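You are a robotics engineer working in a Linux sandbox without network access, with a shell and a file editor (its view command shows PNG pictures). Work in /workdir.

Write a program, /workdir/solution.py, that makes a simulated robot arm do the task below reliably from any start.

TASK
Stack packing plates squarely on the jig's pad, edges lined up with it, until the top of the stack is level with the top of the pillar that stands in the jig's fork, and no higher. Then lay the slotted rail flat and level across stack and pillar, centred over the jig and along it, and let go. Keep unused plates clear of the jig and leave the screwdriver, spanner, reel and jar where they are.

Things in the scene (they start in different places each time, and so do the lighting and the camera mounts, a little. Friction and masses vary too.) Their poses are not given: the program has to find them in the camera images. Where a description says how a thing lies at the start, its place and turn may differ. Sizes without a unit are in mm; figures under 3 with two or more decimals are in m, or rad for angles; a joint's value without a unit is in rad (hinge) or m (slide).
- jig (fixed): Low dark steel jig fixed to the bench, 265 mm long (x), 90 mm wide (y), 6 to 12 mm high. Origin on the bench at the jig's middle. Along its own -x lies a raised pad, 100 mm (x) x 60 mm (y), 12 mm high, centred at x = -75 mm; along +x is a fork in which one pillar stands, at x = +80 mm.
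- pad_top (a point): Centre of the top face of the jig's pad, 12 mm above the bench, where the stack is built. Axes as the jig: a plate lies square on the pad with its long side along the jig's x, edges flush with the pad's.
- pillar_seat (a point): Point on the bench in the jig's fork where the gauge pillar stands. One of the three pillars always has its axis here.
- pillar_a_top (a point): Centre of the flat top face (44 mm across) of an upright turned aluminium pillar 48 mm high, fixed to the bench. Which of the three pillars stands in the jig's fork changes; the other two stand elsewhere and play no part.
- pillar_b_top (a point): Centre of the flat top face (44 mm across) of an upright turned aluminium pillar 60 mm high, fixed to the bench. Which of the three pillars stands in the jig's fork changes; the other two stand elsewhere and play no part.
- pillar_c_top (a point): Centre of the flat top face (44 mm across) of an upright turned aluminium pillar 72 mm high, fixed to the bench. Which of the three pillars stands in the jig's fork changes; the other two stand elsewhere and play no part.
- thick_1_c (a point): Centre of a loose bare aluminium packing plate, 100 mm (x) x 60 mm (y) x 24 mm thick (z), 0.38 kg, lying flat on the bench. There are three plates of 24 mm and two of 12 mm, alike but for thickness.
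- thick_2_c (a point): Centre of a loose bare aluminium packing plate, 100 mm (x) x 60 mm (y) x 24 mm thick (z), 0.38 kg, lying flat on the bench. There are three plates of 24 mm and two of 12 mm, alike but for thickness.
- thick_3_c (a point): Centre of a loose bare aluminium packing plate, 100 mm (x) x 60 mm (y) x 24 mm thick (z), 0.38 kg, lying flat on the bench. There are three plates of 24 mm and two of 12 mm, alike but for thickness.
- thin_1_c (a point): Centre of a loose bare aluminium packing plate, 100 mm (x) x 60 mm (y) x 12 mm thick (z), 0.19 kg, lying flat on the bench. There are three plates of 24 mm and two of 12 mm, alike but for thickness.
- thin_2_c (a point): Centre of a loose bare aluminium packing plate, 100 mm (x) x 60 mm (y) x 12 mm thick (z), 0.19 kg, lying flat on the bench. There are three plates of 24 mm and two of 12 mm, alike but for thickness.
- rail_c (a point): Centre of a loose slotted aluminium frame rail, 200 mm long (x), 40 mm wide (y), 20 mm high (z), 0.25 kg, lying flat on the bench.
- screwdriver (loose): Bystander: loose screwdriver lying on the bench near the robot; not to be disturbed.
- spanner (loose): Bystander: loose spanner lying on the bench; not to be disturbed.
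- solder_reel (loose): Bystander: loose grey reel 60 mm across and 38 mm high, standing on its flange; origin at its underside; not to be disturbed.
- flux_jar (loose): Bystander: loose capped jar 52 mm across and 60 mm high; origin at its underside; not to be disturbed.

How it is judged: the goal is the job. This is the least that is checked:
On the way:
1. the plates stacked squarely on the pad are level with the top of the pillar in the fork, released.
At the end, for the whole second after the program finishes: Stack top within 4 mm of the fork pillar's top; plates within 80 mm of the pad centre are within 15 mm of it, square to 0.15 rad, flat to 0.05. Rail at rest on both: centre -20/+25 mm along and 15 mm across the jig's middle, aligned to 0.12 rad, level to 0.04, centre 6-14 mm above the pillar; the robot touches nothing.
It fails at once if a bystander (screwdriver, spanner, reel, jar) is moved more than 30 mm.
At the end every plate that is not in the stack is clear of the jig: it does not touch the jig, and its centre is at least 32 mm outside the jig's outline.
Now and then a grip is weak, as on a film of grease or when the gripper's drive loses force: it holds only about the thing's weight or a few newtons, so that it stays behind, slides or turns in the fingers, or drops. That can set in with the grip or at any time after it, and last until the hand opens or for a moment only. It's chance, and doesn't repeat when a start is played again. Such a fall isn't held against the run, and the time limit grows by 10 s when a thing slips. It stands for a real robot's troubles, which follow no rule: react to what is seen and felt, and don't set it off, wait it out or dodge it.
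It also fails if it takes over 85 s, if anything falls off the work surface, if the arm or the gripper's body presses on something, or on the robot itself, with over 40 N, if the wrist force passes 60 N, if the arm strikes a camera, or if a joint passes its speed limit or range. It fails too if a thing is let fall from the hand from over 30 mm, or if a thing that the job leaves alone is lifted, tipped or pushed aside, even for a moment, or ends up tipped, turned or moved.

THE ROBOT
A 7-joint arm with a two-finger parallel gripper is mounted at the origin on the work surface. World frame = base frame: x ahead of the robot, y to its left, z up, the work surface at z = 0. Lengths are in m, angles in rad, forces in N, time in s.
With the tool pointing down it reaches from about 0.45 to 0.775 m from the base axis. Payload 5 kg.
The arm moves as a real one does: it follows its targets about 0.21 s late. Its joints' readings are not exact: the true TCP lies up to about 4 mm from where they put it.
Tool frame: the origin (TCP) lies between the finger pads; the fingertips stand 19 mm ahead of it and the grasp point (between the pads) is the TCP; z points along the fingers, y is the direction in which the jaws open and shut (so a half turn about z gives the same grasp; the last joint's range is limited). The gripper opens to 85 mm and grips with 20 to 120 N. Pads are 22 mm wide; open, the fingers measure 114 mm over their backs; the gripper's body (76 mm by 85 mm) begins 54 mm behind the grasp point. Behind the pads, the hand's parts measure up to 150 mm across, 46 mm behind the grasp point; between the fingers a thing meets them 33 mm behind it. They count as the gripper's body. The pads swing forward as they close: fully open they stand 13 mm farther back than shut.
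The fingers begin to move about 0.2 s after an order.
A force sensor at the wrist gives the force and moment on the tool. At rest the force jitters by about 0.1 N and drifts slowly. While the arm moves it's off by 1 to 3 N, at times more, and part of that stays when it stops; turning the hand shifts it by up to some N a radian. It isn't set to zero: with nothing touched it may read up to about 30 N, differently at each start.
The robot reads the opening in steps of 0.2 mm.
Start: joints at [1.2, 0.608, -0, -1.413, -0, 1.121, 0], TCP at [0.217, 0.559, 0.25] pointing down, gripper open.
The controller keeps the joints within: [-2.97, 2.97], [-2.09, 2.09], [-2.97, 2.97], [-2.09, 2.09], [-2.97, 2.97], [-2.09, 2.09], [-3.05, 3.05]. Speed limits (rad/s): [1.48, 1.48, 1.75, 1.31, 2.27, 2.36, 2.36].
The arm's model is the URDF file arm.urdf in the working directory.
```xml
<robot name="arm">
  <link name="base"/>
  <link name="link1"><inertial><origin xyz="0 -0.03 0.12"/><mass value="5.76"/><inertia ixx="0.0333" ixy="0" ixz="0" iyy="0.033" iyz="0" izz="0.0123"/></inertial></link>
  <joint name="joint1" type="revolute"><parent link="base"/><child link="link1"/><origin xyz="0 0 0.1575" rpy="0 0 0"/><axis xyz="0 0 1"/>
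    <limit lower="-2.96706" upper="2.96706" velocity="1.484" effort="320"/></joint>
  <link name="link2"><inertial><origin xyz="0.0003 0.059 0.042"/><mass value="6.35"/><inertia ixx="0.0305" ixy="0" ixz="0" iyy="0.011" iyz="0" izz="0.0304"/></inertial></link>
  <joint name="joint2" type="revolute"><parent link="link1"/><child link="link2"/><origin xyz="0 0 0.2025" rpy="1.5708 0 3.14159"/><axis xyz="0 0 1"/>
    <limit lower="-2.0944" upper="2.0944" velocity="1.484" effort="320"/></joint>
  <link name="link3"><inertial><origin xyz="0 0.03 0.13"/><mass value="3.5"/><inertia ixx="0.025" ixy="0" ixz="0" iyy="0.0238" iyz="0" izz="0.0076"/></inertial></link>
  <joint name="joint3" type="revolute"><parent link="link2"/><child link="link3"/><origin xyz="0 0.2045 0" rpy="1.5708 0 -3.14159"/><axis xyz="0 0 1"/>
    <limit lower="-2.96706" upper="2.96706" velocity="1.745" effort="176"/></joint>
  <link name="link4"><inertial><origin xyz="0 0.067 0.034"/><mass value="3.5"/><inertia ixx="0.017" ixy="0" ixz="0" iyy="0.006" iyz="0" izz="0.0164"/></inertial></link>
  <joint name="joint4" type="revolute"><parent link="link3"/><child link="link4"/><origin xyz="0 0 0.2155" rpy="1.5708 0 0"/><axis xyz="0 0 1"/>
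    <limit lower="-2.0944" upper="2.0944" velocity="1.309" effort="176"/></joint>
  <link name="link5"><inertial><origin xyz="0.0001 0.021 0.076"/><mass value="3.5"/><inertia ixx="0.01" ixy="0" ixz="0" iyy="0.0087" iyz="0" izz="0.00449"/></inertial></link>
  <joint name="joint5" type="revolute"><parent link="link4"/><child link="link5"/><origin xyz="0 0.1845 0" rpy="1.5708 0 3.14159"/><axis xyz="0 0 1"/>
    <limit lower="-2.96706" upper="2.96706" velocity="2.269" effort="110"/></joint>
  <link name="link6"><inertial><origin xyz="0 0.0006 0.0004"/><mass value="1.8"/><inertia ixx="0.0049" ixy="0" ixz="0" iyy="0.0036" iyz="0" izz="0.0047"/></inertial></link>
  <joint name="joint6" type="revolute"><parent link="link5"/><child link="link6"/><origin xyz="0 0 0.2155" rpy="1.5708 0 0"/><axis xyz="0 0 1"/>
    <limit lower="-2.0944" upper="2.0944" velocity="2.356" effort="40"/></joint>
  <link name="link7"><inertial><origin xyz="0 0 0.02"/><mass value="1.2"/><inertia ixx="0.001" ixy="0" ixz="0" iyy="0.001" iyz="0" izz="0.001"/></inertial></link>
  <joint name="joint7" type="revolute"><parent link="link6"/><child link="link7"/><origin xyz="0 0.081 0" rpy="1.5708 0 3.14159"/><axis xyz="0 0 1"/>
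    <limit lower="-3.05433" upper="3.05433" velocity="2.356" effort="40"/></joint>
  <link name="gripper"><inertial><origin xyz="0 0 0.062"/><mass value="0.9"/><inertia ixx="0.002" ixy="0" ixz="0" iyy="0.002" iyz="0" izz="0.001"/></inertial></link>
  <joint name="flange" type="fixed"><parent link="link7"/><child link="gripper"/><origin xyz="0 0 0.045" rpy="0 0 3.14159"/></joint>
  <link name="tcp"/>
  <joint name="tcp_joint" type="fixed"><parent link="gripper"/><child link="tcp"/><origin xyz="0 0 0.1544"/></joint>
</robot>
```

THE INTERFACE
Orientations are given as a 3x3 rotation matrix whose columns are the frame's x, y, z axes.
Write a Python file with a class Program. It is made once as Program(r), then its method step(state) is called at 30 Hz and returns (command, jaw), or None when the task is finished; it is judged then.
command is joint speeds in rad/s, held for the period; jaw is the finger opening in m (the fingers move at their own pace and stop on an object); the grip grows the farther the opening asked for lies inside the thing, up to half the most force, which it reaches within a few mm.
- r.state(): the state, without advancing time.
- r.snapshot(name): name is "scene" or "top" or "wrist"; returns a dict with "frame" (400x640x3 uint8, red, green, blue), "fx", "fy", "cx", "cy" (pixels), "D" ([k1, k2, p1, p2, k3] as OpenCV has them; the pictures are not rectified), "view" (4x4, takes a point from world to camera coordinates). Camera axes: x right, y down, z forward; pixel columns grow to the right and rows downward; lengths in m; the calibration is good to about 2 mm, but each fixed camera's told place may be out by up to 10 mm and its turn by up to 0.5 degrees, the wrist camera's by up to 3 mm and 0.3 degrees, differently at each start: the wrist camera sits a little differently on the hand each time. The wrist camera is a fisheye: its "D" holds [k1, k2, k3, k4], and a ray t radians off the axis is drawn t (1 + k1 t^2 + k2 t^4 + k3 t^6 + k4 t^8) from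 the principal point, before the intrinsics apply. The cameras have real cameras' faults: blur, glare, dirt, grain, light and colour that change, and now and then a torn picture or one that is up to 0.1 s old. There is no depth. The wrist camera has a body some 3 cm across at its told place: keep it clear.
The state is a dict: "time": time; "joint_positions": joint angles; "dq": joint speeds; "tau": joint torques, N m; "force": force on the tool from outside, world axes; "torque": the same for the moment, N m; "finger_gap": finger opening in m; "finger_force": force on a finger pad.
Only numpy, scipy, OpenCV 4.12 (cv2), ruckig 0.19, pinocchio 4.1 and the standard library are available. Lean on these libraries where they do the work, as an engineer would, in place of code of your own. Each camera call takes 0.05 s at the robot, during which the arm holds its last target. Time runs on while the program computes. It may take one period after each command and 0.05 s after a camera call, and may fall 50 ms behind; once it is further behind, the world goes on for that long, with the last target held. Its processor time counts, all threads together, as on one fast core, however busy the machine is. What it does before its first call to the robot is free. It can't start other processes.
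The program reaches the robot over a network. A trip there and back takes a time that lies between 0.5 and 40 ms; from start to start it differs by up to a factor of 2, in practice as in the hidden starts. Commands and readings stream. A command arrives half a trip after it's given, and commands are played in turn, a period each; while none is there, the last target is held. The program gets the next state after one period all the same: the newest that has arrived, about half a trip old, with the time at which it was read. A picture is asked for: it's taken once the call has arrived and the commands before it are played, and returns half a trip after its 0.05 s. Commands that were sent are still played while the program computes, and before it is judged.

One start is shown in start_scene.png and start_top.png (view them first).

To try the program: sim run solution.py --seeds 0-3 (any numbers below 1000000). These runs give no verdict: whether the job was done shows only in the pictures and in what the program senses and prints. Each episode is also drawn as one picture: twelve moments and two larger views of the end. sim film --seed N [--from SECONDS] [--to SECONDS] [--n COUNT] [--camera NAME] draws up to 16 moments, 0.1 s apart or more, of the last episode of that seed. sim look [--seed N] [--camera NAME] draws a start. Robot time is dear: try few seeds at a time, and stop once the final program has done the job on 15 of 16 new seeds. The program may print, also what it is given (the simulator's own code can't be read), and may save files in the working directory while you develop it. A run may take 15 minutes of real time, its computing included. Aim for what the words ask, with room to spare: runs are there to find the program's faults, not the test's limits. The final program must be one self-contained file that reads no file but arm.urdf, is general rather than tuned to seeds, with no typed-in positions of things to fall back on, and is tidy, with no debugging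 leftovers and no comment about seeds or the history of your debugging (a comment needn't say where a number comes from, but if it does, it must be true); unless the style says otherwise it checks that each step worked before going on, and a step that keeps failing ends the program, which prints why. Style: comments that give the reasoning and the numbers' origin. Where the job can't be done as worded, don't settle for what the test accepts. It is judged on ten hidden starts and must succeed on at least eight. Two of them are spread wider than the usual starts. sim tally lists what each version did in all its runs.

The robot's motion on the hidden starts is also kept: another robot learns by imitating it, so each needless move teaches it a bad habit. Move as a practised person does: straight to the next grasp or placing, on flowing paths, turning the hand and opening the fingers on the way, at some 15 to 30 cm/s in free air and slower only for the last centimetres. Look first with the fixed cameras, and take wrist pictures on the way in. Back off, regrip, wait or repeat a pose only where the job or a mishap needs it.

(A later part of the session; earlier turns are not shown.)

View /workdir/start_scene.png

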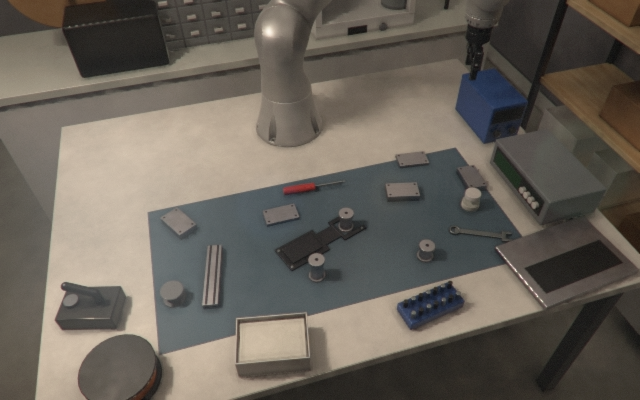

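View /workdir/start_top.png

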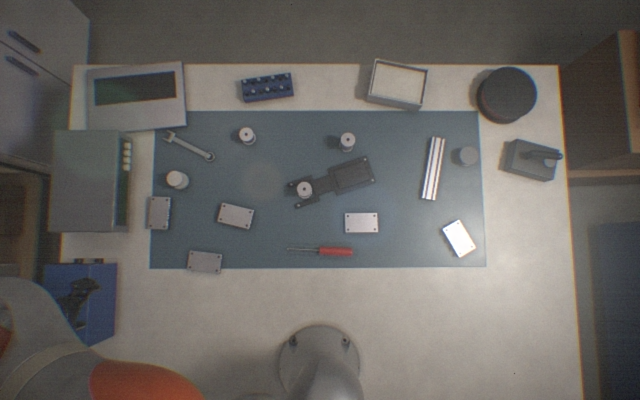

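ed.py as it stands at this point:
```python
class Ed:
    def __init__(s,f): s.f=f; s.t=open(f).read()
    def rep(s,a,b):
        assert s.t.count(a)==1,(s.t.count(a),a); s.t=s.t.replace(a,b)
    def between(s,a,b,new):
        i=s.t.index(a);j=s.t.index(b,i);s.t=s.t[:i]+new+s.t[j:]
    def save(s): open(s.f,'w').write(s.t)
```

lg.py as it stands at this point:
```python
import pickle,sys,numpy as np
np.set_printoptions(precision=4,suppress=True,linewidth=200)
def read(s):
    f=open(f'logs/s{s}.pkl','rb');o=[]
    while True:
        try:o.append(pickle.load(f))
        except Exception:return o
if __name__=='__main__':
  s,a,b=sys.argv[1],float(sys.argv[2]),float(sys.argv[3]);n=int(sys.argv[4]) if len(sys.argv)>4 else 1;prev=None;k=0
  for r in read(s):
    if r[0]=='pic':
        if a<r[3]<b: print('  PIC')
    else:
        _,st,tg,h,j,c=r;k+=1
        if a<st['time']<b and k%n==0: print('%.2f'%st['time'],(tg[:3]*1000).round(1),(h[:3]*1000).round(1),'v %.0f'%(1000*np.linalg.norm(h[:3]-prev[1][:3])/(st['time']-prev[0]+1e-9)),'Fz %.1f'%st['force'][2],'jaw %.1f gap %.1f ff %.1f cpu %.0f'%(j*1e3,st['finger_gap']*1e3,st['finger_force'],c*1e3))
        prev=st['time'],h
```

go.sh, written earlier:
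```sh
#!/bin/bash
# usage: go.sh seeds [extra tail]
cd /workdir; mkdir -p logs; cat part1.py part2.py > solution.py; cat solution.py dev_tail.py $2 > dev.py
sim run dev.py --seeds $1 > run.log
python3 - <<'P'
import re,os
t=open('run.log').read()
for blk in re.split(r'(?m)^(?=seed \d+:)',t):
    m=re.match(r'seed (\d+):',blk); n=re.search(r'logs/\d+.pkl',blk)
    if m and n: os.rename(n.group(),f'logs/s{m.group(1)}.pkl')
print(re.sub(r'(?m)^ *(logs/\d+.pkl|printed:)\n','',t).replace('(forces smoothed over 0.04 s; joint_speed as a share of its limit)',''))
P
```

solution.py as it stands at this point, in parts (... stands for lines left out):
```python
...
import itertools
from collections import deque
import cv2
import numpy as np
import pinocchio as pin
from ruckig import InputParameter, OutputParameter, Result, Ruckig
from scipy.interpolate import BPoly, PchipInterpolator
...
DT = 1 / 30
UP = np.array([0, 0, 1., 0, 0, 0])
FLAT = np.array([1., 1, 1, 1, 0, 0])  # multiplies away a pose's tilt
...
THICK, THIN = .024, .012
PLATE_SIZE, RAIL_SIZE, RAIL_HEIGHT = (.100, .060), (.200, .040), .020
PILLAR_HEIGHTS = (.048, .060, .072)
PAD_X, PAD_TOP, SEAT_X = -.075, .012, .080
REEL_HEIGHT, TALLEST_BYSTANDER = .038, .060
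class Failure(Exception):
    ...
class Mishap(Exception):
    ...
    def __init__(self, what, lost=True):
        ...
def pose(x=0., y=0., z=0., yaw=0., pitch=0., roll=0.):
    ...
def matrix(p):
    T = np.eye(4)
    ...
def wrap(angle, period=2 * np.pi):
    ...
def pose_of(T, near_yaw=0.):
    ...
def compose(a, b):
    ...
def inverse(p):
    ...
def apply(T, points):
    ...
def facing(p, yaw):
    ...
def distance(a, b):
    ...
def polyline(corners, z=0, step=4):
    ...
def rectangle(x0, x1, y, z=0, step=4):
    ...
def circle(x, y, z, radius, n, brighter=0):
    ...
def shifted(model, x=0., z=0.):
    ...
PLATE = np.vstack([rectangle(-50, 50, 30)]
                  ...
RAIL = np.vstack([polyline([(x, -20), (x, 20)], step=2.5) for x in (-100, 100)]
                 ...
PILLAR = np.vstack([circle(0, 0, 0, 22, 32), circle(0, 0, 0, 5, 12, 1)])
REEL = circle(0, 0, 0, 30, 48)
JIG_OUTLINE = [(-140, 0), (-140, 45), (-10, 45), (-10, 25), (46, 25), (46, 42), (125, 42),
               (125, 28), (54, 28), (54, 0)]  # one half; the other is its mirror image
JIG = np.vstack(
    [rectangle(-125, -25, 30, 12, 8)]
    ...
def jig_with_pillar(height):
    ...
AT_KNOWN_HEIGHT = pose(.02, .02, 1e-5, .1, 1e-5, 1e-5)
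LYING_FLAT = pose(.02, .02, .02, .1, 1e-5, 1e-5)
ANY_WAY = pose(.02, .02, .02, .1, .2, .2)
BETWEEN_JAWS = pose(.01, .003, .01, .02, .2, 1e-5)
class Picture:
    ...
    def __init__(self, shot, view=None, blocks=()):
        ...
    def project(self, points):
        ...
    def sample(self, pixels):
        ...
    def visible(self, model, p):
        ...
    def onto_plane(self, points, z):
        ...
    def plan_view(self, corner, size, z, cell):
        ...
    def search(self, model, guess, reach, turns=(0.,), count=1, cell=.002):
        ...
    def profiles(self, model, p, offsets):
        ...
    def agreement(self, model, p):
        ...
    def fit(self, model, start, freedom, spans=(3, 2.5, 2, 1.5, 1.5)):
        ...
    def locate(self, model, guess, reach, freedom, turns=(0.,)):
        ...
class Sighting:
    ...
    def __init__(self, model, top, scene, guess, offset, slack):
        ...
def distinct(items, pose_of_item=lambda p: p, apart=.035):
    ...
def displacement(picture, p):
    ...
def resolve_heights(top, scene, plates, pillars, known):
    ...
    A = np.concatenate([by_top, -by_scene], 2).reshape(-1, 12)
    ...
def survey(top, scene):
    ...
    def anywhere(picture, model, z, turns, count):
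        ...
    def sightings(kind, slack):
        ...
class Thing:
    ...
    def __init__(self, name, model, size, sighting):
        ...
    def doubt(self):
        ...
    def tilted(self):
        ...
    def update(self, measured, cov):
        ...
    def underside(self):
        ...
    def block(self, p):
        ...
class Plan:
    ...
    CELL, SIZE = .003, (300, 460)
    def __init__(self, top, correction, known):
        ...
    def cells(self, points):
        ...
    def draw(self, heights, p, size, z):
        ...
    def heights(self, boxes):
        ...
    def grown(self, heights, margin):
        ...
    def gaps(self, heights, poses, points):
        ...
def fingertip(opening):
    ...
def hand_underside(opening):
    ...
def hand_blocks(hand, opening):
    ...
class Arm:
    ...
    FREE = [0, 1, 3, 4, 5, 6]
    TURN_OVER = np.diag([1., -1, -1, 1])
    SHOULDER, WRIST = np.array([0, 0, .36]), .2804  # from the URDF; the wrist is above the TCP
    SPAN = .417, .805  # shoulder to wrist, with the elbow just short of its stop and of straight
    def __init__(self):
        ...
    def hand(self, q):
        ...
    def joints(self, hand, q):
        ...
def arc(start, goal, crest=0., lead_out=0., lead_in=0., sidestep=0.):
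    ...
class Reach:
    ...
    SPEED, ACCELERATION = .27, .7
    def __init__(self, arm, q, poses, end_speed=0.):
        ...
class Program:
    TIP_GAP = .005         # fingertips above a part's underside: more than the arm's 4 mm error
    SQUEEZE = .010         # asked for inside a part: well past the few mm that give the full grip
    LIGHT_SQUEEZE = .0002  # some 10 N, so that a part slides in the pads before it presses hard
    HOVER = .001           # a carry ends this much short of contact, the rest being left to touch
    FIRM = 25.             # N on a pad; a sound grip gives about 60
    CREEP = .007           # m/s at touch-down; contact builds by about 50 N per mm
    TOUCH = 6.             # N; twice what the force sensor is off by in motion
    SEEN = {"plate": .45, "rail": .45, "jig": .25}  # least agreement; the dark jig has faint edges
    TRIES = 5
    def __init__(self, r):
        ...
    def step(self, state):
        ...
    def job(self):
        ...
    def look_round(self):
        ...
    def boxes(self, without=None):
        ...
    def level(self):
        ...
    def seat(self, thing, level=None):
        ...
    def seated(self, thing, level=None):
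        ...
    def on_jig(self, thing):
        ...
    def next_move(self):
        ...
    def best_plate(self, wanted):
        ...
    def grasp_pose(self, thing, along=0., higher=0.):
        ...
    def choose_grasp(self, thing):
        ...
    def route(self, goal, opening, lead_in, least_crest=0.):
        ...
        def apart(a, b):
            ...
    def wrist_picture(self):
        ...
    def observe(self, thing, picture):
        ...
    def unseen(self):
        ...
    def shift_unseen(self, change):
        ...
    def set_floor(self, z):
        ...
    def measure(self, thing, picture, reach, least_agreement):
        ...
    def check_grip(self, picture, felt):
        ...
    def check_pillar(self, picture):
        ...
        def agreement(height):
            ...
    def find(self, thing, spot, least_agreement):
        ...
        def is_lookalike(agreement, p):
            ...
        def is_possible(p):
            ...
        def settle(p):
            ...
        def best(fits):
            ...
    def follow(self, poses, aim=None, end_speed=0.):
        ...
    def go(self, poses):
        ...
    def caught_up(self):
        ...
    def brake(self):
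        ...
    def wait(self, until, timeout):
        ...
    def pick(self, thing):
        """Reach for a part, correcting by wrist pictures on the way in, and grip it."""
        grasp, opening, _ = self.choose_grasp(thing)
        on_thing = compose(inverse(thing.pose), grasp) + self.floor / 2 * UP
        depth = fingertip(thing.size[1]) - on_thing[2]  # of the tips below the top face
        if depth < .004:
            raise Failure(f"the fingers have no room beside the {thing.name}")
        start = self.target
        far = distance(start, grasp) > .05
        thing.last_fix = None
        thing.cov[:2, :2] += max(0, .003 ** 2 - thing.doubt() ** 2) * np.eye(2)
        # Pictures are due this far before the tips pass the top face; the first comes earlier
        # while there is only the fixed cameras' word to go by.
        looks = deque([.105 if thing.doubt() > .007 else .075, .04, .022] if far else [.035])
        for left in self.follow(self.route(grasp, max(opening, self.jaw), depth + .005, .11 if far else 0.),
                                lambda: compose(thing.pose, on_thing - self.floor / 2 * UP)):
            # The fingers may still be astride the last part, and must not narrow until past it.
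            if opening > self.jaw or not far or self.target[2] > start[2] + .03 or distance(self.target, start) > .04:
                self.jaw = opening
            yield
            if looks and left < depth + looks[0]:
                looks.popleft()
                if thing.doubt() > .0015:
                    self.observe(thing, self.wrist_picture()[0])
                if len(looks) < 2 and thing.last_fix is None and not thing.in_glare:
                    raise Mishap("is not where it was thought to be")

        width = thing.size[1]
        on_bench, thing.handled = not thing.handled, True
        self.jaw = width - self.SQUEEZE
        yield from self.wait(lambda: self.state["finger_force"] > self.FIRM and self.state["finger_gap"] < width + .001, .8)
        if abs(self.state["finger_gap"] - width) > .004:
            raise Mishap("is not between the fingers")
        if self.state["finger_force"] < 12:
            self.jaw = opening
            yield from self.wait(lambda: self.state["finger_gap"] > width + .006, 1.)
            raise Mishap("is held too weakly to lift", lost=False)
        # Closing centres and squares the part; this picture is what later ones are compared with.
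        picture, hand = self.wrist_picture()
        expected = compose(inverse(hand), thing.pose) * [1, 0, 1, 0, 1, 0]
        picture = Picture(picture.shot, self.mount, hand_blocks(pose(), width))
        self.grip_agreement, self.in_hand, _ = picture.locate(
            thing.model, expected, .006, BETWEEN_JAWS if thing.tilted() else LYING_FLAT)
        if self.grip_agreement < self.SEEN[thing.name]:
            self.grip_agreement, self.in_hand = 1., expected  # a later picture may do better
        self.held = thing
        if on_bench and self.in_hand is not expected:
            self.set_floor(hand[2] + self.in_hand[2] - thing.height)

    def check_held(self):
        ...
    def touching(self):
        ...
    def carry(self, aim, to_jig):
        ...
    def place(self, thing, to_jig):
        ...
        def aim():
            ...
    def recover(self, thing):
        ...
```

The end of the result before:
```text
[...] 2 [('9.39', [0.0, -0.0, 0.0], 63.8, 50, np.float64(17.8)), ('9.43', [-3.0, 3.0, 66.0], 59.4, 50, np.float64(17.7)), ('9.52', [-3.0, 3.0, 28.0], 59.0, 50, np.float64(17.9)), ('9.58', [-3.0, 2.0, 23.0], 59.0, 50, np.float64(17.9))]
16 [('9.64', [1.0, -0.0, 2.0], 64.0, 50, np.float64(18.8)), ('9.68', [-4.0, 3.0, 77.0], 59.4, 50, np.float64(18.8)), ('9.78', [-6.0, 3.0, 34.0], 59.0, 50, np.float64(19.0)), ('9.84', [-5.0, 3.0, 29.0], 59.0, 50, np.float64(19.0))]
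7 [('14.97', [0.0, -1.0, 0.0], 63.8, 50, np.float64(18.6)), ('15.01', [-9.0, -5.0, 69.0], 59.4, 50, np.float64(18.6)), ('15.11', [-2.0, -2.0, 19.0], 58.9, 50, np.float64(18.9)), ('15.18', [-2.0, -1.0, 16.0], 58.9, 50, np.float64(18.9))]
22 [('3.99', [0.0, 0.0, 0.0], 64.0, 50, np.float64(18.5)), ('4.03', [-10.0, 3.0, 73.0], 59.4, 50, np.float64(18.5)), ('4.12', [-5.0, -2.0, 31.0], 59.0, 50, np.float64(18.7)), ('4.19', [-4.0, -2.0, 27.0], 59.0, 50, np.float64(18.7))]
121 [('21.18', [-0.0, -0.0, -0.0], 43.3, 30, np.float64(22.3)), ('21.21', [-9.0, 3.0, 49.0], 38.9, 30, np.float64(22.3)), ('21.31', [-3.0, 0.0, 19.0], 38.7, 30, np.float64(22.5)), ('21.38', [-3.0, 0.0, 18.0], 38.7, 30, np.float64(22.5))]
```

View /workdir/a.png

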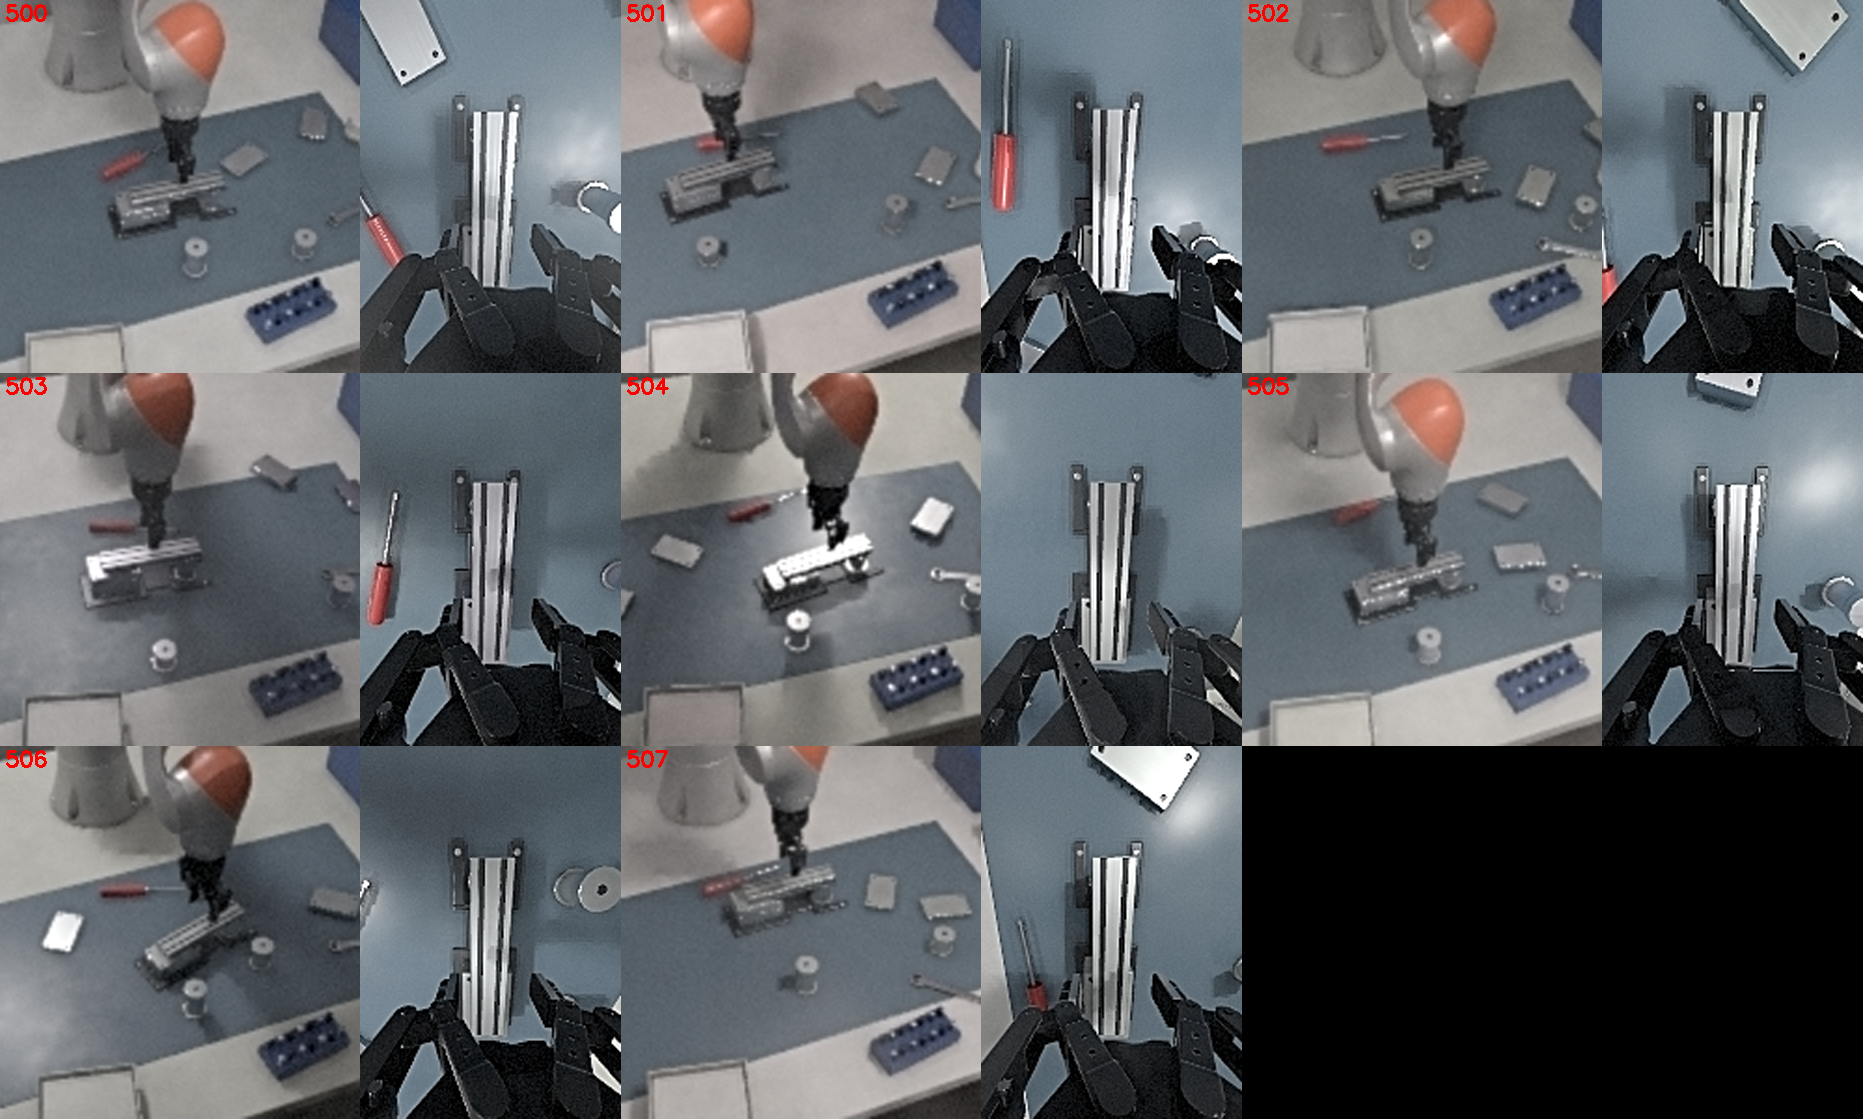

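```bash
cd /workdir; cat > e4.py <<'EOF'
from ed import Ed
e=Ed('part2.py')
e.rep('''        self.jaw = width - self.SQUEEZE
        yield from self.wait(lambda: self.state["finger_force"] > self.FIRM and self.state["finger_gap"] < width + .001, .8)
''','''        # The pads swing forward as they close, and would hammer the part onto the bench if they
        # met it at their full 0.14 m/s. So they take the last millimetres slowly, while the hand
        # gives way upward by about as much as they swing.
        self.jaw = width + .001
        for _ in range(round((opening - self.jaw) / .14 / DT)):
            yield
        for inside in (0, .001, .002, .003):
            self.jaw, self.target = width - inside, self.target + .00012 * UP
            yield
        self.jaw = width - self.SQUEEZE
        yield from self.wait(lambda: self.state["finger_force"] > self.FIRM, .6)
''')
e.save()
EOF
python3 e4.py; ./go.sh 16,22 | grep -v "hidden\| pick "; cat > pk.py <<'E'
from lg import read
import numpy as np,sys
for s in sys.argv[1:]:
    S=[r for r in read(s) if r[0]=='st'];F=np.array([r[1]['force'] for r in S]);n=np.linalg.norm(F-F[0],axis=1);J=np.array([r[4] for r in S])
    print(s,'raw peak %.0f'%n.max(),'at closings',[round(n[i-2:i+14].max()) for i in range(1,len(S)) if J[i] in(.05,.03) and J[i-1]!=J[i]])
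E
python3 pk.py 16 22; python3 lg.py 16 4.0 4.9 | cut -c1-130
```

```text
seed 16: ran (20.04 s, 0.75 s of it while the program computed)
  peaks : {'wrist_N': 24.68, 'joint_speed': 0.64}
    0.00 pillar 0.048 jig [ 0.5261 -0.1048  1.4743] [(0.012, 0.51, 0.17), (0.024, 0.43, 0.33), (0.024, 0.37, -0.21), (0.012, 0.45, -0.35), (0.024, 0.3, 0.36)]
    4.58  held 0.91 [ 0.7 -0.4 -7.2 -0.8 -0.  -0. ] floor 1.1 z 20.2
    7.71  placed err [0.1 0.3 0.2 0.5] touch dz -0.4 Fmax 17
    10.03  held 0.89 [-1.  -0.5  4.4  2.3 -0.   0. ] floor 0.1 z 19.7
    12.36  placed err [-0.2 -0.2 -0.9  5.1] touch dz -1.0 Fmax 25
    14.81  held 0.90 [ 0.8 -0.8 -2.5  4.2  0.   0. ] floor 0.5 z 23.0
    17.71  placed err [-0.4  0.1 -0.9 -1.4] touch dz -1.7 Fmax 20
    Done: 12 + 24 mm of plates for the 48 mm pillar, and the rail; all seen within 0.4 mm of their places.
seed 22: ran (21.34 s, 0.72 s of it while the program computed)
  peaks : {'wrist_N': 24.28, 'joint_speed': 0.65}
    0.00 pillar 0.06 jig [ 0.4399 -0.0511  1.6672] [(0.024, 0.41, 0.17), (0.024, 0.34, -0.28), (0.012, 0.53, 0.25), (0.012, 0.41, -0.47), (0.024, 0.49, 0.47)]
    3.15  obs plate True 0.86 meas [ 0.2 -5.  -2.6 -8.1] doubt 1.6 z 0.100
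    4.33  held 0.90 [-1.  -1.6  1.6 -0.9 -0.1  0. ] floor -3.7 z 18.7
    5.4 s: the plate has shifted in the fingers.
    5.40   in hand [-0.9 -1.7 -2.8  7.7 11.  -0.1] 0.90
    7.63  placed err [-0.1  1.1  0.2 -5.3] touch dz -2.4 Fmax 22
    10.43  held 0.92 [-0.9 -1.7  3.4  7.9 -0.   0. ] floor -2.6 z 17.9
    13.23  placed err [ 0.2  0.6  0.3 -3.7] touch dz -0.7 Fmax 26
    15.99  held 0.91 [ 0.1 -1.5 -3.7  3.4  0.2  0. ] floor -1.9 z 21.8
    19.04  placed err [-0.   0.1 -0.2 -0.3] touch dz -0.9 Fmax 22
    Done: 24 + 24 mm of plates for the 60 mm pillar, and the rail; all seen within 1.3 mm of their places.
seed 16 drawn, picture: /workdir/pics/film_101_16.png
seed 22 drawn, picture: /workdir/pics/film_101_22.png
2 run

16 raw peak 32 at closings [6]
22 raw peak 27 at closings [8]
4.02 [508.3 169.8  20.6] [508.1 170.7  32.6] v 71 Fz 4.6 jaw 80.0 gap 80.0 ff 0.0 cpu 0
4.05 [508.3 169.8  20. ] [508.1 170.4  30.5] v 65 Fz 4.7 jaw 80.0 gap 80.0 ff 0.0 cpu 0
4.08 [508.3 169.8  19.6] [508.2 170.3  28.6] v 58 Fz 4.7 jaw 80.0 gap 80.0 ff 0.0 cpu 0
4.12 [508.3 169.8  19.6] [508.2 170.2  26.9] v 51 Fz 4.9 jaw 80.0 gap 80.0 ff 0.0 cpu 1
4.15 [508.3 169.8  19.6] [508.2 170.1  25.4] v 45 Fz 4.8 jaw 61.0 gap 80.0 ff 0.0 cpu 0
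4.18 [508.3 169.8  19.6] [508.2 170.   24.1] v 39 Fz 5.2 jaw 61.0 gap 80.0 ff 0.0 cpu 0
4.22 [508.3 169.8  19.6] [508.2 169.9  23. ] v 32 Fz 4.8 jaw 61.0 gap 80.0 ff 0.0 cpu 0
4.25 [508.3 169.8  19.6] [508.2 169.9  22.2] v 26 Fz 5.2 jaw 61.0 gap 80.0 ff 0.0 cpu 0
4.28 [508.3 169.8  19.7] [508.2 169.9  21.5] v 20 Fz 5.2 jaw 60.0 gap 80.0 ff 0.0 cpu 0
4.32 [508.3 169.8  19.8] [508.2 169.9  21. ] v 15 Fz 5.3 jaw 59.0 gap 80.0 ff 0.0 cpu 0
4.35 [508.3 169.8  19.9] [508.2 169.9  20.6] v 11 Fz 5.3 jaw 58.0 gap 80.0 ff 0.0 cpu 0
4.38 [508.3 169.8  20.1] [508.2 169.9  20.4] v 8 Fz 5.0 jaw 57.0 gap 77.6 ff 0.0 cpu 0
4.42 [508.3 169.8  20.1] [508.2 169.8  20.2] v 5 Fz 5.2 jaw 50.0 gap 73.1 ff 0.0 cpu 0
4.45 [508.3 169.8  20.1] [508.2 169.8  20.1] v 3 Fz 5.4 jaw 50.0 gap 68.6 ff 0.0 cpu 1
4.48 [508.3 169.8  20.1] [508.2 169.8  20. ] v 2 Fz 5.3 jaw 50.0 gap 64.0 ff 0.0 cpu 0
4.52 [508.3 169.8  20.1] [508.3 169.8  20. ] v 1 Fz 5.6 jaw 50.0 gap 60.5 ff 0.0 cpu 0
4.55 [508.3 169.8  20.1] [508.3 169.8  20.1] v 2 Fz 19.2 jaw 50.0 gap 59.5 ff 17.8 cpu 0
  PIC
4.58 [508.3 169.8  20.6] [508.3 169.9  20.2] v 5 Fz 25.0 jaw 50.0 gap 58.9 ff 38.8 cpu 22
4.67 [508.3 169.8  21.8] [508.4 169.9  20.4] v 2 Fz 26.3 jaw 50.0 gap 58.2 ff 59.4 cpu 0
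4.71 [508.3 169.8  23.5] [508.4 169.9  20.4] v 0 Fz 26.0 jaw 50.0 gap 58.2 ff 59.4 cpu 0
4.74 [508.3 169.8  26.3] [508.4 169.9  20.5] v 1 Fz 23.6 jaw 50.0 gap 58.2 ff 60.0 cpu 0
4.78 [508.3 169.8  29.8] [508.3 169.9  20.6] v 3 Fz 14.6 jaw 50.0 gap 58.1 ff 61.9 cpu 0
4.81 [508.3 169.8  34.1] [508.3 169.9  20.8] v 7 Fz 2.6 jaw 50.0 gap 57.9 ff 64.4 cpu 1
4.84 [508.4 169.5  39.1] [508.2 169.8  21.3] v 16 Fz 2.1 jaw 50.0 gap 57.9 ff 64.4 cpu 0
4.88 [508.7 168.6  44.5] [508.1 169.8  22.4] v 31 Fz 1.8 jaw 50.0 gap 57.9 ff 64.4 cpu 1
```

```bash
cd /workdir && cat part1.py part2.py | diff - solution.py && echo same; awk 'length>120{print FILENAME": "FNR": "length}' part1.py part2.py; grep -n "seed\|DBG\|dbg" solution.py; python3 -m pyflakes solution.py 2>&1 | head; cat solution.py | sed -n 1,520p
```

```bash
cd /workdir && sed -n 520,830p solution.py
```

```bash
cd /workdir && sed -n 830,1120p solution.py
```

```text
same
"""Stack packing plates level with the gauge pillar, then lay the rail across both.

The two fixed cameras find everything once, and their parallax tells thick plates from thin
and which pillar stands in the fork. The wrist camera corrects each reach on the way in, sees
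how the part sits in the fingers and checks each placing on the way out. Parts are set down
by feel. A part that slips is looked for and picked up again.

A pose is (x, y, z, yaw, pitch, roll) in m and rad. A loose part's pose is that of the middle
of its top face. The hand's pose is that of the TCP, turned over so that its z points up.
"""
import itertools
from collections import deque

import cv2
import numpy as np
import pinocchio as pin
from ruckig import InputParameter, OutputParameter, Result, Ruckig
from scipy.interpolate import BPoly, PchipInterpolator

cv2.setNumThreads(1)  # all threads' time is charged, so more of them gain nothing

DT = 1 / 30
UP = np.array([0, 0, 1., 0, 0, 0])
FLAT = np.array([1., 1, 1, 1, 0, 0])  # multiplies away a pose's tilt

# Sizes from the task description.
THICK, THIN = .024, .012
PLATE_SIZE, RAIL_SIZE, RAIL_HEIGHT = (.100, .060), (.200, .040), .020
PILLAR_HEIGHTS = (.048, .060, .072)
PAD_X, PAD_TOP, SEAT_X = -.075, .012, .080
REEL_HEIGHT, TALLEST_BYSTANDER = .038, .060


class Failure(Exception):
    """The job cannot go on."""


class Mishap(Exception):
    """A step went wrong in a way that another try may put right."""

    def __init__(self, what, lost=True):
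        super().__init__(what)
        self.lost = lost  # whether the part has to be looked for first


# ---------------------------------------------------------------------------- geometry

def pose(x=0., y=0., z=0., yaw=0., pitch=0., roll=0.):
    return np.array([x, y, z, yaw, pitch, roll], float)


def matrix(p):
    T = np.eye(4)
    T[:3, :3] = pin.rpy.rpyToMatrix(p[5], p[4], p[3])
    T[:3, 3] = p[:3]
    return T


def wrap(angle, period=2 * np.pi):
    return (angle + period / 2) % period - period / 2


def pose_of(T, near_yaw=0.):
    roll, pitch, yaw = pin.rpy.matrixToRpy(T[:3, :3])
    return pose(*T[:3, 3], near_yaw + wrap(yaw - near_yaw), pitch, roll)


def compose(a, b):
    """The pose b, given in the frame a, in a's parent frame."""
    return pose_of(matrix(a) @ matrix(b), a[3] + b[3])


def inverse(p):
    return pose_of(np.linalg.inv(matrix(p)), -p[3])


def apply(T, points):
    return points @ T[:3, :3].T + T[:3, 3]


def facing(p, yaw):
    """Plates and rail look the same after a half turn: the one of the two poses nearest yaw."""
    half_turns = round((yaw - p[3]) / np.pi)
    return compose(p, pose(yaw=half_turns * np.pi))


def distance(a, b):
    return np.hypot(*(a[:2] - b[:2]))


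# ---------------------------------------------------------------------------- edge models
# A model has one row per edge point: place (3), normal (3), and whether the picture gets
# brighter along the normal (1) or may go either way (0; glare can turn most contrasts over).
# They are written in mm. Details that the description omits were measured in wrist pictures.

def polyline(corners, z=0, step=4):
    rows = []
    for a, b in itertools.pairwise(np.array(corners, float)):
        length = np.linalg.norm(b - a)
        n = max(1, round(length / step))
        normal = (b[1] - a[1]) / length, (a[0] - b[0]) / length, 0
        rows += [(*(a + (b - a) * (i + .5) / n) / 1000, z / 1000, *normal, 0) for i in range(n)]
    return np.array(rows)


def rectangle(x0, x1, y, z=0, step=4):
    return polyline([(x0, -y), (x1, -y), (x1, y), (x0, y), (x0, -y)], z, step)


def circle(x, y, z, radius, n, brighter=0):
    t = np.arange(n) * 2 * np.pi / n
    return np.array([((x + radius * c) / 1000, (y + radius * s) / 1000, z / 1000, c, s, 0, brighter)
                     for c, s in zip(np.cos(t), np.sin(t))])


def shifted(model, x=0., z=0.):
    return model + [x, 0, z, 0, 0, 0, 0]


PLATE = np.vstack([rectangle(-50, 50, 30)]
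                  + [circle(x, y, 0, 3.5, 8, 1) for x in (-41, 41) for y in (-21, 21)])
RAIL = np.vstack([polyline([(x, -20), (x, 20)], step=2.5) for x in (-100, 100)]
                 + [polyline([(-100, y), (100, y)], step=10) for y in (-20, -13, -7, 7, 13, 20)])
PILLAR = np.vstack([circle(0, 0, 0, 22, 32), circle(0, 0, 0, 5, 12, 1)])
REEL = circle(0, 0, 0, 30, 48)
JIG_OUTLINE = [(-140, 0), (-140, 45), (-10, 45), (-10, 25), (46, 25), (46, 42), (125, 42),
               (125, 28), (54, 28), (54, 0)]  # one half; the other is its mirror image
JIG = np.vstack(
    [rectangle(-125, -25, 30, 12, 8)]
    + [part for s in (-1, 1) for part in (
        polyline(np.array(JIG_OUTLINE) * (1, s), 6, 6),
        circle(-133, 35 * s, 8, 4, 10), circle(113, 35 * s, 8, 4, 10))])


def jig_with_pillar(height):
    return np.vstack([JIG, shifted(PILLAR, SEAT_X, height)])


# How far a fit may stray from its starting pose (standard deviations).
AT_KNOWN_HEIGHT = pose(.02, .02, 1e-5, .1, 1e-5, 1e-5)
LYING_FLAT = pose(.02, .02, .02, .1, 1e-5, 1e-5)
ANY_WAY = pose(.02, .02, .02, .1, .2, .2)
BETWEEN_JAWS = pose(.01, .003, .01, .02, .2, 1e-5)


# ---------------------------------------------------------------------------- pictures

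class Picture:
    """One calibrated picture, in which edge models are searched for and fitted."""

    def __init__(self, shot, view=None, blocks=()):
        """blocks are the boxes (frame, half sizes) that may hide edges from the camera."""
        self.shot, self.blocks = shot, list(blocks)
        self.view = shot["view"] if view is None else view
        self.eye = np.linalg.inv(self.view)[:3, 3]
        # The square root evens out grain and contrast between dark and bright parts.
        self.image = cv2.GaussianBlur(cv2.sqrt(shot["frame"].astype(np.float32) + 4), (3, 3), .6)

    def project(self, points):
        s, k = self.shot, self.shot["D"]
        x, y, z = np.moveaxis(apply(self.view, points), -1, 0)
        if len(k) == 4:
            r = np.hypot(x, y) + 1e-12
            t = np.arctan2(r, z)
            scale = t * np.polyval([*k[::-1], 1], t * t) / r
            x, y = x * scale, y * scale
        else:
            x, y = x / z, y / z
            r2 = x * x + y * y
            scale = np.polyval([k[4], k[1], k[0], 1], r2)
            x, y = (x * scale + 2 * k[2] * x * y + k[3] * (r2 + 2 * x * x),
                    y * scale + 2 * k[3] * x * y + k[2] * (r2 + 2 * y * y))
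        return np.stack([s["fx"] * x + s["cx"], s["fy"] * y + s["cy"]], -1)

    def sample(self, pixels):
        return cv2.remap(self.image, pixels.astype(np.float32), None, cv2.INTER_LINEAR,
                         borderMode=cv2.BORDER_REPLICATE)

    def visible(self, model, p):
        """The rows of the model that lie in the picture and behind no block."""
        points = apply(matrix(p), model[:, :3])
        pixels = self.project(points)
        keep = ((pixels > 4) & (pixels < np.array(self.image.shape[1::-1]) - 5)).all(1)
        for T, half in self.blocks:
            to_box = np.linalg.inv(T)
            eye = apply(to_box, self.eye)
            ray = apply(to_box, points) - eye + 1e-12
            a, b = (-half - eye) / ray, (half - eye) / ray
            enter, leave = np.minimum(a, b).max(1), np.maximum(a, b).min(1)
            keep &= ~((enter < leave) & (enter < 1) & (leave > 0))
        return model[keep]

    def onto_plane(self, points, z):
        """Where the rays through these points meet the level plane at height z."""
        ray = points - self.eye
        return self.eye[:2] + ray[..., :2] * (z - self.eye[2]) / ray[..., 2:]

    def plan_view(self, corner, size, z, cell):
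        """The level plane at height z seen from straight above: columns along x, rows along y."""
        x, y = np.meshgrid(*(corner[i] + cell * np.arange(size[i]) for i in (0, 1)))
        return self.sample(self.project(np.dstack([x, y, np.full_like(x, z)])))

    def search(self, model, guess, reach, turns=(0.,), count=1, cell=.002):
        """The best matches (score, pose) within reach of the guess, at each of the turns.

        A match is scored by how well the picture's edges run along the model's, whatever their
        strength or sign, which makes it indifferent to the lighting.
        """
        model = self.visible(model, guess)
        if len(model) < 15:
            return []
        frames = [matrix(guess + pose(yaw=t)) for t in turns]
        places = np.array([self.onto_plane(apply(T, model[:, :3]), guess[2]) for T in frames])
        normals = np.array([model[:, 3:6] @ T[:3, :3].T for T in frames])
        bins = 12
        directions = np.round(np.arctan2(normals[..., 1], normals[..., 0]) * bins / np.pi) % bins
        margin = np.ceil(np.broadcast_to(reach, 2) / cell).astype(int)
        low = places.min((0, 1))
        cells = np.round((places - low) / cell).astype(int)
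        w, h = 2 * margin + 1
        plan = self.plan_view(low - margin * cell, cells.max((0, 1)) + (w, h), guess[2], cell)

        gx, gy = cv2.Sobel(plan, -1, 1, 0), cv2.Sobel(plan, -1, 0, 1)
        xx, yy, xy = (cv2.transform(g, np.ones((1, 3))) for g in (gx * gx, gy * gy, gx * gy))
        # Edges count fully only where they stand out from the grain and from their surroundings.
        scale = xx + yy + 4 * np.median((xx + yy)[::3, ::3]) + .5 * cv2.blur(xx + yy, (7, 7)) + 1e-3
        cos2, sin2 = (xx - yy) / scale, 2 * xy / scale
        agreement = [cv2.addWeighted(cos2, 100 * np.cos(a), sin2, 100 * np.sin(a), 0, dtype=cv2.CV_16S)
                     for a in 2 * np.pi * np.arange(bins) / bins]
        totals = np.zeros((len(frames), h, w), np.int16)
        for total, places_k, directions_k in zip(totals, cells.tolist(), directions.astype(int).tolist()):
            for (col, row), d in zip(places_k, directions_k):
                total += agreement[d][row:row + h, col:col + w]

        best, found = totals.max(0), []
        for _ in range(count):
            _, score, _, (col, row) = cv2.minMaxLoc(best)
            dx, dy = (np.array([col, row]) - margin) * cell
            turn = turns[totals[:, row, col].argmax()]
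            found.append((score / 100 / len(model), guess + pose(dx, dy, yaw=turn)))
            cv2.circle(best, (col, row), round(.04 / cell), 0, -1)  # next, some other thing
        return found

    def profiles(self, model, p, offsets):
        """The model's pixels, their normals, and the picture's slopes across and along the edges."""
        T = matrix(p)
        pixels = self.project(apply(T, model[:, :3]))
        tangents = self.project(apply(T, model[:, :3] + 1e-4 * model[:, [4, 3, 5]] * [-1, 1, 0])) - pixels
        tangents /= np.linalg.norm(tangents, axis=1, keepdims=True)
        normals = tangents[:, ::-1] * [-1, 1]
        line = pixels[:, None] + offsets[:, None] * normals[:, None]
        t, n = .8 * tangents[:, None], .8 * normals[:, None]
        a, b, c, d = (self.sample(line + shift) for shift in (n + t, n - t, t - n, -t - n))
        return pixels, normals, a + b - c - d, a - b + c - d

    def agreement(self, model, p):
        """How well the model's edges are borne out at this pose: 0 by chance, 1 at best."""
        _, _, across, along = self.profiles(model, p, np.arange(-4., 5))
        across, along = (across ** 2).sum(2), (along ** 2).sum(2)
        beside = .3 * (across + along).mean(1) + 3 * np.median(along) + 1e-3
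        return np.mean((across - along)[:, 4] / ((across + along)[:, 4] + beside))

    def fit(self, model, start, freedom, spans=(3, 2.5, 2, 1.5, 1.5)):
        """Pull the model onto the nearest edges. Returns agreement, pose and covariance.

        Each round looks for edges up to its span, in pixels, either side of the model. Blur
        pushes all edges towards their dark side, which would pass for a change of distance, so
        that spread is fitted too, as a seventh unknown.
        """
        model = self.visible(model, start)
        if len(model) < 15:
            return 0., start, np.diag(freedom ** 2)
        p, rows, prior = start.copy(), np.arange(len(model)), np.diag(np.r_[freedom, .3] ** -2.)
        for span in spans:
            offsets = np.arange(-span - .5, span + .6, .5)
            pixels, normals, slope, _ = self.profiles(model, p, offsets)
            strength = np.linalg.norm(slope, axis=2) * (model[:, 6:] * slope.sum(2) >= 0)
            left, mid, right = strength[:, :-2], strength[:, 1:-1], strength[:, 2:]
            merit = mid / (mid + .5 * np.median(mid.max(1)) + 1e-6) * ((mid > left) & (mid >= right))
            k = (merit * np.exp(-.5 * (offsets[1:-1] / span) ** 2)).argmax(1)
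            left, mid, right, merit = (a[rows, k] for a in (left, mid, right, merit))
            miss = offsets[k + 1] + .25 * (right - left) / np.maximum(2 * mid - left - right, 1e-6)
            miss[merit == 0] = 0
            nudged = np.array([apply(matrix(p + 1e-5 * e), model[:, :3]) for e in np.eye(6)])
            J = ((self.project(nudged) - pixels) * normals).sum(2).T / 1e-5
            J = np.c_[J, -np.sign(slope[rows, k + 1].sum(1))]
            step = np.zeros(7)
            for tolerance in (span, span / 2, span / 4):
                weight = merit / (1 + ((miss - J @ step) / tolerance) ** 2) / .5 ** 2
                information = J.T * weight @ J + prior
                step = np.linalg.solve(information, J.T @ (weight * miss) + prior @ np.r_[start - p, 0])
            p += step[:6]
        return self.agreement(model, p), p, np.linalg.inv(information)[:6, :6]

    def locate(self, model, guess, reach, freedom, turns=(0.,)):
        """Search, then fit."""
        matches = self.search(model, guess, reach, turns)
        if not matches:
            return 0., guess, np.diag(freedom ** 2)
        return self.fit(model, matches[0][1], freedom)


# ---------------------------------------------------------------------------- first look

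class Sighting:
    """One thing as each fixed camera places it, on the assumption that it has a middling height.

    guess is in the top camera's terms, offset is how the scene camera's differ, and slack is
    how far the thing's unknown height may part the two beyond that.
    """

    def __init__(self, model, top, scene, guess, offset, slack):
        self.in_top, self.pose, _ = top.locate(model, guess, slack, AT_KNOWN_HEIGHT)
        self.in_scene, self.scene_pose, _ = scene.locate(model, self.pose + offset, slack, AT_KNOWN_HEIGHT)
        # Something else that only looks like it is mostly not at this height, so the views part.
        self.score = self.in_top + self.in_scene - 30 * max(0, distance(self.pose + offset, self.scene_pose) - slack)
        self.height = guess[2]


def distinct(items, pose_of_item=lambda p: p, apart=.035):
    """Drop those that repeat an earlier one."""
    kept = []
    for item in items:
        if all(distance(pose_of_item(item), pose_of_item(k)) > apart for k in kept):
            kept.append(item)
    return kept


def displacement(picture, p):
    """How a thing's apparent (x, y) must be corrected per unit of its own height (2), and per
    unit of error in the camera's place and turn (2 x 6)."""
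    ray = p[:3] - picture.eye
    slide = np.c_[np.eye(2), -ray[:2] / ray[2]]
    return ray[:2] / ray[2], slide @ np.c_[np.eye(3), -pin.skew(ray)]


def resolve_heights(top, scene, plates, pillars, known):
    """Try every way of dealing out the heights, and keep the one on which the cameras agree best.

    12 mm of height parts the two views by about 13 mm. The cameras' mounting errors part them
    as much, but smoothly over the bench, so they are solved for along with each trial.
    Corrects the sightings, and returns the mean correction to what the top camera sees.
    """
    sightings = plates + pillars + known
    rise_top, by_top = map(np.array, zip(*(displacement(top, s.pose) for s in sightings)))
    rise_scene, by_scene = map(np.array, zip(*(displacement(scene, s.scene_pose) for s in sightings)))
    A = np.concatenate([by_top, -by_scene], 2).reshape(-1, 12)
    apart = np.array([(s.scene_pose - s.pose)[:2] for s in sightings])
    assumed = np.array([s.height for s in sightings])
    noise = np.array([.001 if min(s.in_top, s.in_scene) > .25 else .006 for s in sightings])
    prior = np.tile([.005] * 3 + [.0045] * 3, 2) ** -2.  # half of the 10 mm and 0.5 degrees stated
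    trials = []
    for thickness in set(itertools.permutations([THICK] * 3 + [THIN] * 2, len(plates))):
        for heights in itertools.permutations(PILLAR_HEIGHTS, len(pillars)):
            rise = np.r_[thickness, heights, assumed[-len(known):]] - assumed
            gap = (apart + rise[:, None] * (rise_scene - rise_top)).ravel()
            misfit = np.zeros(len(sightings))
            for _ in range(4):  # reweighted, so that one bad sighting cannot outvote the rest
                weight = np.repeat(noise ** -2 / (1 + misfit / 4), 2)
                errors = np.linalg.solve(A.T * weight @ A + np.diag(prior), A.T @ (weight * gap))
                misfit = ((gap - A @ errors).reshape(-1, 2) ** 2).sum(1) / noise ** 2
            trials.append((4 * np.log1p(misfit / 4).sum() + prior @ errors ** 2, rise, errors))
    _, rise, errors = min(trials, key=lambda t: t[0])
    for s, dz, slope, by in zip(sightings, rise, rise_top, by_top):
        s.pose = s.pose + pose(*(dz * slope + by @ errors[:6]), dz)
        s.height = round(float(s.height + dz), 3)
    return by_top.mean(0) @ errors[:6]


def survey(top, scene):
    """Find the plates, the rail, the jig and the pillars, the one in the fork first."""
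    def anywhere(picture, model, z, turns, count):
        # The search covers a rectangle round all that the arm can reach in front of it.
        matches = picture.search(model, pose(.52, 0, z), (.34, .64), turns, count, cell=.003)
        return [p for _, p in matches if model is PILLAR or np.hypot(*p[:2]) < .86]

    kinds = [(PLATE, (THICK + THIN) / 2, np.arange(0, np.pi, np.pi / 30), 8),
             (RAIL, RAIL_HEIGHT, np.arange(0, np.pi, np.pi / 48), 5),
             (PILLAR, PILLAR_HEIGHTS[1], [0.], 4)]
    from_top, from_scene = ([anywhere(picture, *kind) for kind in kinds] for picture in (top, scene))
    # Each camera may be out by 20 mm at the bench; the clearest things show by how much they differ.
    clearest = [(PLATE, p) for p in from_top[0][:4]] + [(PILLAR, p) for p in from_top[2][:3]]
    offset = np.median([match - p for model, p in clearest
                        for _, match in scene.search(model, p, .045, cell=.003)], axis=0)

    def sightings(kind, slack):
        """Glare can hide a thing from either camera, so both put candidates forward. Best first."""
        guesses = distinct(from_top[kind] + [p - offset for p in from_scene[kind]], apart=.02)
        found = [Sighting(kinds[kind][0], top, scene, p, offset, slack) for p in guesses]
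        return distinct(sorted(found, key=lambda s: -s.score), lambda s: s.pose)

    plates, rail, pillars = sightings(0, .018), sightings(1, .012)[0], sightings(2, .027)[:4]
    jigs = []
    for pillar in pillars:  # the jig lies some way round one of them
        for _, seat in top.search(shifted(JIG, -SEAT_X), pose(*pillar.pose[:2]), .009,
                                  np.arange(-np.pi, np.pi, np.pi / 60), cell=.003):
            jigs.append((Sighting(JIG, top, scene, compose(seat, pose(-SEAT_X)), offset, .014), pillar))
    jig, in_fork = max(jigs, key=lambda pair: pair[0].score)
    pillars = sorted(pillars, key=lambda s: s is not in_fork)[:3]
    others = [rail.pose, compose(jig.pose, pose(PAD_X))]  # the pad has the outline of a plate
    plates = [s for s in plates if s.score > .9 and min(distance(s.pose, o) for o in others) > .045][:5]
    if jig.score < .55 or rail.score < 1:
        raise Failure("the fixed cameras cannot make out the jig or the rail")
    return plates, rail, jig, pillars, resolve_heights(top, scene, plates, pillars, [rail, jig])


# ---------------------------------------------------------------------------- the bench

class Thing:
    """What is believed about a plate, the rail or the jig.

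    Poses are kept as the wrist camera would report them. Its mounting error and the arm's own
    then enter a part's pose in the hand and the jig's pose alike, and cancel in the placing.
    """

    def __init__(self, name, model, size, sighting):
        self.name, self.model, self.size = name, model, size
        self.height, self.pose = sighting.height, sighting.pose
        self.home = self.pose.copy()
        self.cov = np.diag(pose(.009, .009, .003, .025, 1e-5, 1e-5) ** 2)
        self.seen_close, self.last_fix = False, None  # by the wrist camera
        self.mishaps = 0
        self.handled = False  # whether the fingers have ever closed on it
        self.in_glare = False  # whether the wrist camera has failed to make it out where it lies

    def doubt(self):
        return np.sqrt(np.linalg.eigvalsh(self.cov[:2, :2])[-1])

    def tilted(self):
        return self.cov[4, 4] > 1e-8

    def update(self, measured, cov):
        gain = self.cov @ np.linalg.inv(self.cov + cov)
        self.pose = self.pose + gain @ (measured - self.pose)
        self.cov = self.cov - gain @ self.cov

    def underside(self):
        """Points on the bottom face, in the thing's own frame."""
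        x, y = (np.linspace(-s / 2, s / 2, round(s / .016) + 1) for s in self.size)
        return np.array(list(itertools.product(x, y, [-self.height])))

    def block(self, p):
        return matrix(compose(p, pose(z=-self.height / 2))), np.r_[self.size, self.height] / 2 + .001


class Plan:
    """A plan of the bench, for choosing grasps and the height of a reach."""

    CELL, SIZE = .003, (300, 460)

    def __init__(self, top, correction, known):
        self.corner = np.array([.08, -.69])
        # Bystanders are whatever is brighter or less blue than the surface around it, which
        # leaves out shadows.
        view = cv2.blur(top.plan_view(self.corner - correction, self.SIZE, .01, self.CELL), (2, 2))
        around = cv2.medianBlur((view * 15).astype(np.uint8), 45) / 15
        warmth = [(v[..., 0] - v[..., 2]) / (v[..., 0] + v[..., 2]) for v in (view, around)]
        odd = (warmth[0] > warmth[1] + .035) | (view[..., 1] > 1.15 * around[..., 1])
        odd = cv2.morphologyEx(odd.astype(np.uint8), cv2.MORPH_OPEN, np.ones((2, 2)))
        for p, size in known:  # these are no clutter, nor are their sides and halos in the picture
            for seen in (p[:2], top.onto_plane(p[:3], .01)):
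                self.draw(odd, pose(*seen, 0, p[3]), np.add(size, .02), 0)
        self.clutter = np.zeros(odd.shape, np.float32)
        for outline in cv2.findContours(odd, cv2.RETR_EXTERNAL, cv2.CHAIN_APPROX_SIMPLE)[0]:
            # A slender shape is a tool lying down; anything else counts as tall as the jar.
            width, length = sorted(self.CELL * np.array(cv2.minAreaRect(outline)[1]))
            slender = width < .012 or (width < .04 and length > .08)
            cv2.fillPoly(self.clutter, [outline], .03 if slender else TALLEST_BYSTANDER)
        self.clutter *= odd
        # The grey reel hardly differs from the mat in colour, but its round flange is plain.
        discs = [p + pose(*correction) for _, p in
                 top.search(REEL, pose(.52, 0, REEL_HEIGHT), (.3, .6), count=4, cell=self.CELL)]
        for p in [p for p in discs if min(distance(p, other) for other, _ in known) > .04][:1]:
            self.draw(self.clutter, p, (.06, .06), TALLEST_BYSTANDER)

    def cells(self, points):
        return np.round((points[..., :2] - self.corner) / self.CELL).astype(np.int32)

    def draw(self, heights, p, size, z):
        """Fill in an outline: a rectangle, or a disc if it is as long as it is wide."""
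        if size[0] == size[1]:
            outline = circle(0, 0, 0, 500 * size[0], 16)[:, :3]
        else:
            outline = np.array([(-1, -1, 0), (1, -1, 0), (1, 1, 0), (-1, 1, 0)]) * np.r_[size, 0] / 2
        cv2.fillConvexPoly(heights, self.cells(apply(matrix(p), outline)), float(z))

    def heights(self, boxes):
        """A height map of boxes (pose of the top face, size); a tilted one counts by its high edge."""
        heights = np.zeros_like(self.clutter)
        tops = [p[2] + np.abs(np.sin(p[4:])) @ size / 2 for p, size in boxes]
        for i in np.argsort(tops):
            self.draw(heights, *boxes[i], tops[i])
        return heights

    def grown(self, heights, margin):
        n = 2 * round(margin / self.CELL) + 1
        return cv2.dilate(heights, cv2.getStructuringElement(cv2.MORPH_ELLIPSE, (n, n)))

    def gaps(self, heights, poses, points):
        """For each pose of the hand, how far each of its points is above the map."""
        world = np.array([apply(matrix(p), points) for p in poses])
        cells = np.clip(self.cells(world), 0, np.array(self.SIZE) - 1)
        return world[..., 2] - heights[cells[..., 1], cells[..., 0]]


# ---------------------------------------------------------------------------- arm and hand

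def fingertip(opening):
    """How far the tips stand below the TCP: 19 mm shut and 13 mm less fully open, on an arc."""
    return .019 - .013 * (opening / .085) ** 2.6


def hand_underside(opening):
    """The lowest points of fingers, knuckles, palm and camera, in the hand's frame."""
    y, tip = opening / 2, fingertip(opening)
    rows = [(.011, y + .001, -tip), (.011, y + .008, -tip), (.011, y + .0145, -tip),
            (.014, y + .02, .02), (.014, y + .027, .031), (.014, y + .033, .04),
            (.02, 0, .033), (.038, .043, .054)]
    points = [(i * x, j * y, z) for x, y, z in rows for i in (-1, 0, 1) for j in (-1, 1)]
    return np.array(points + [(.095, .019, .107)])
```

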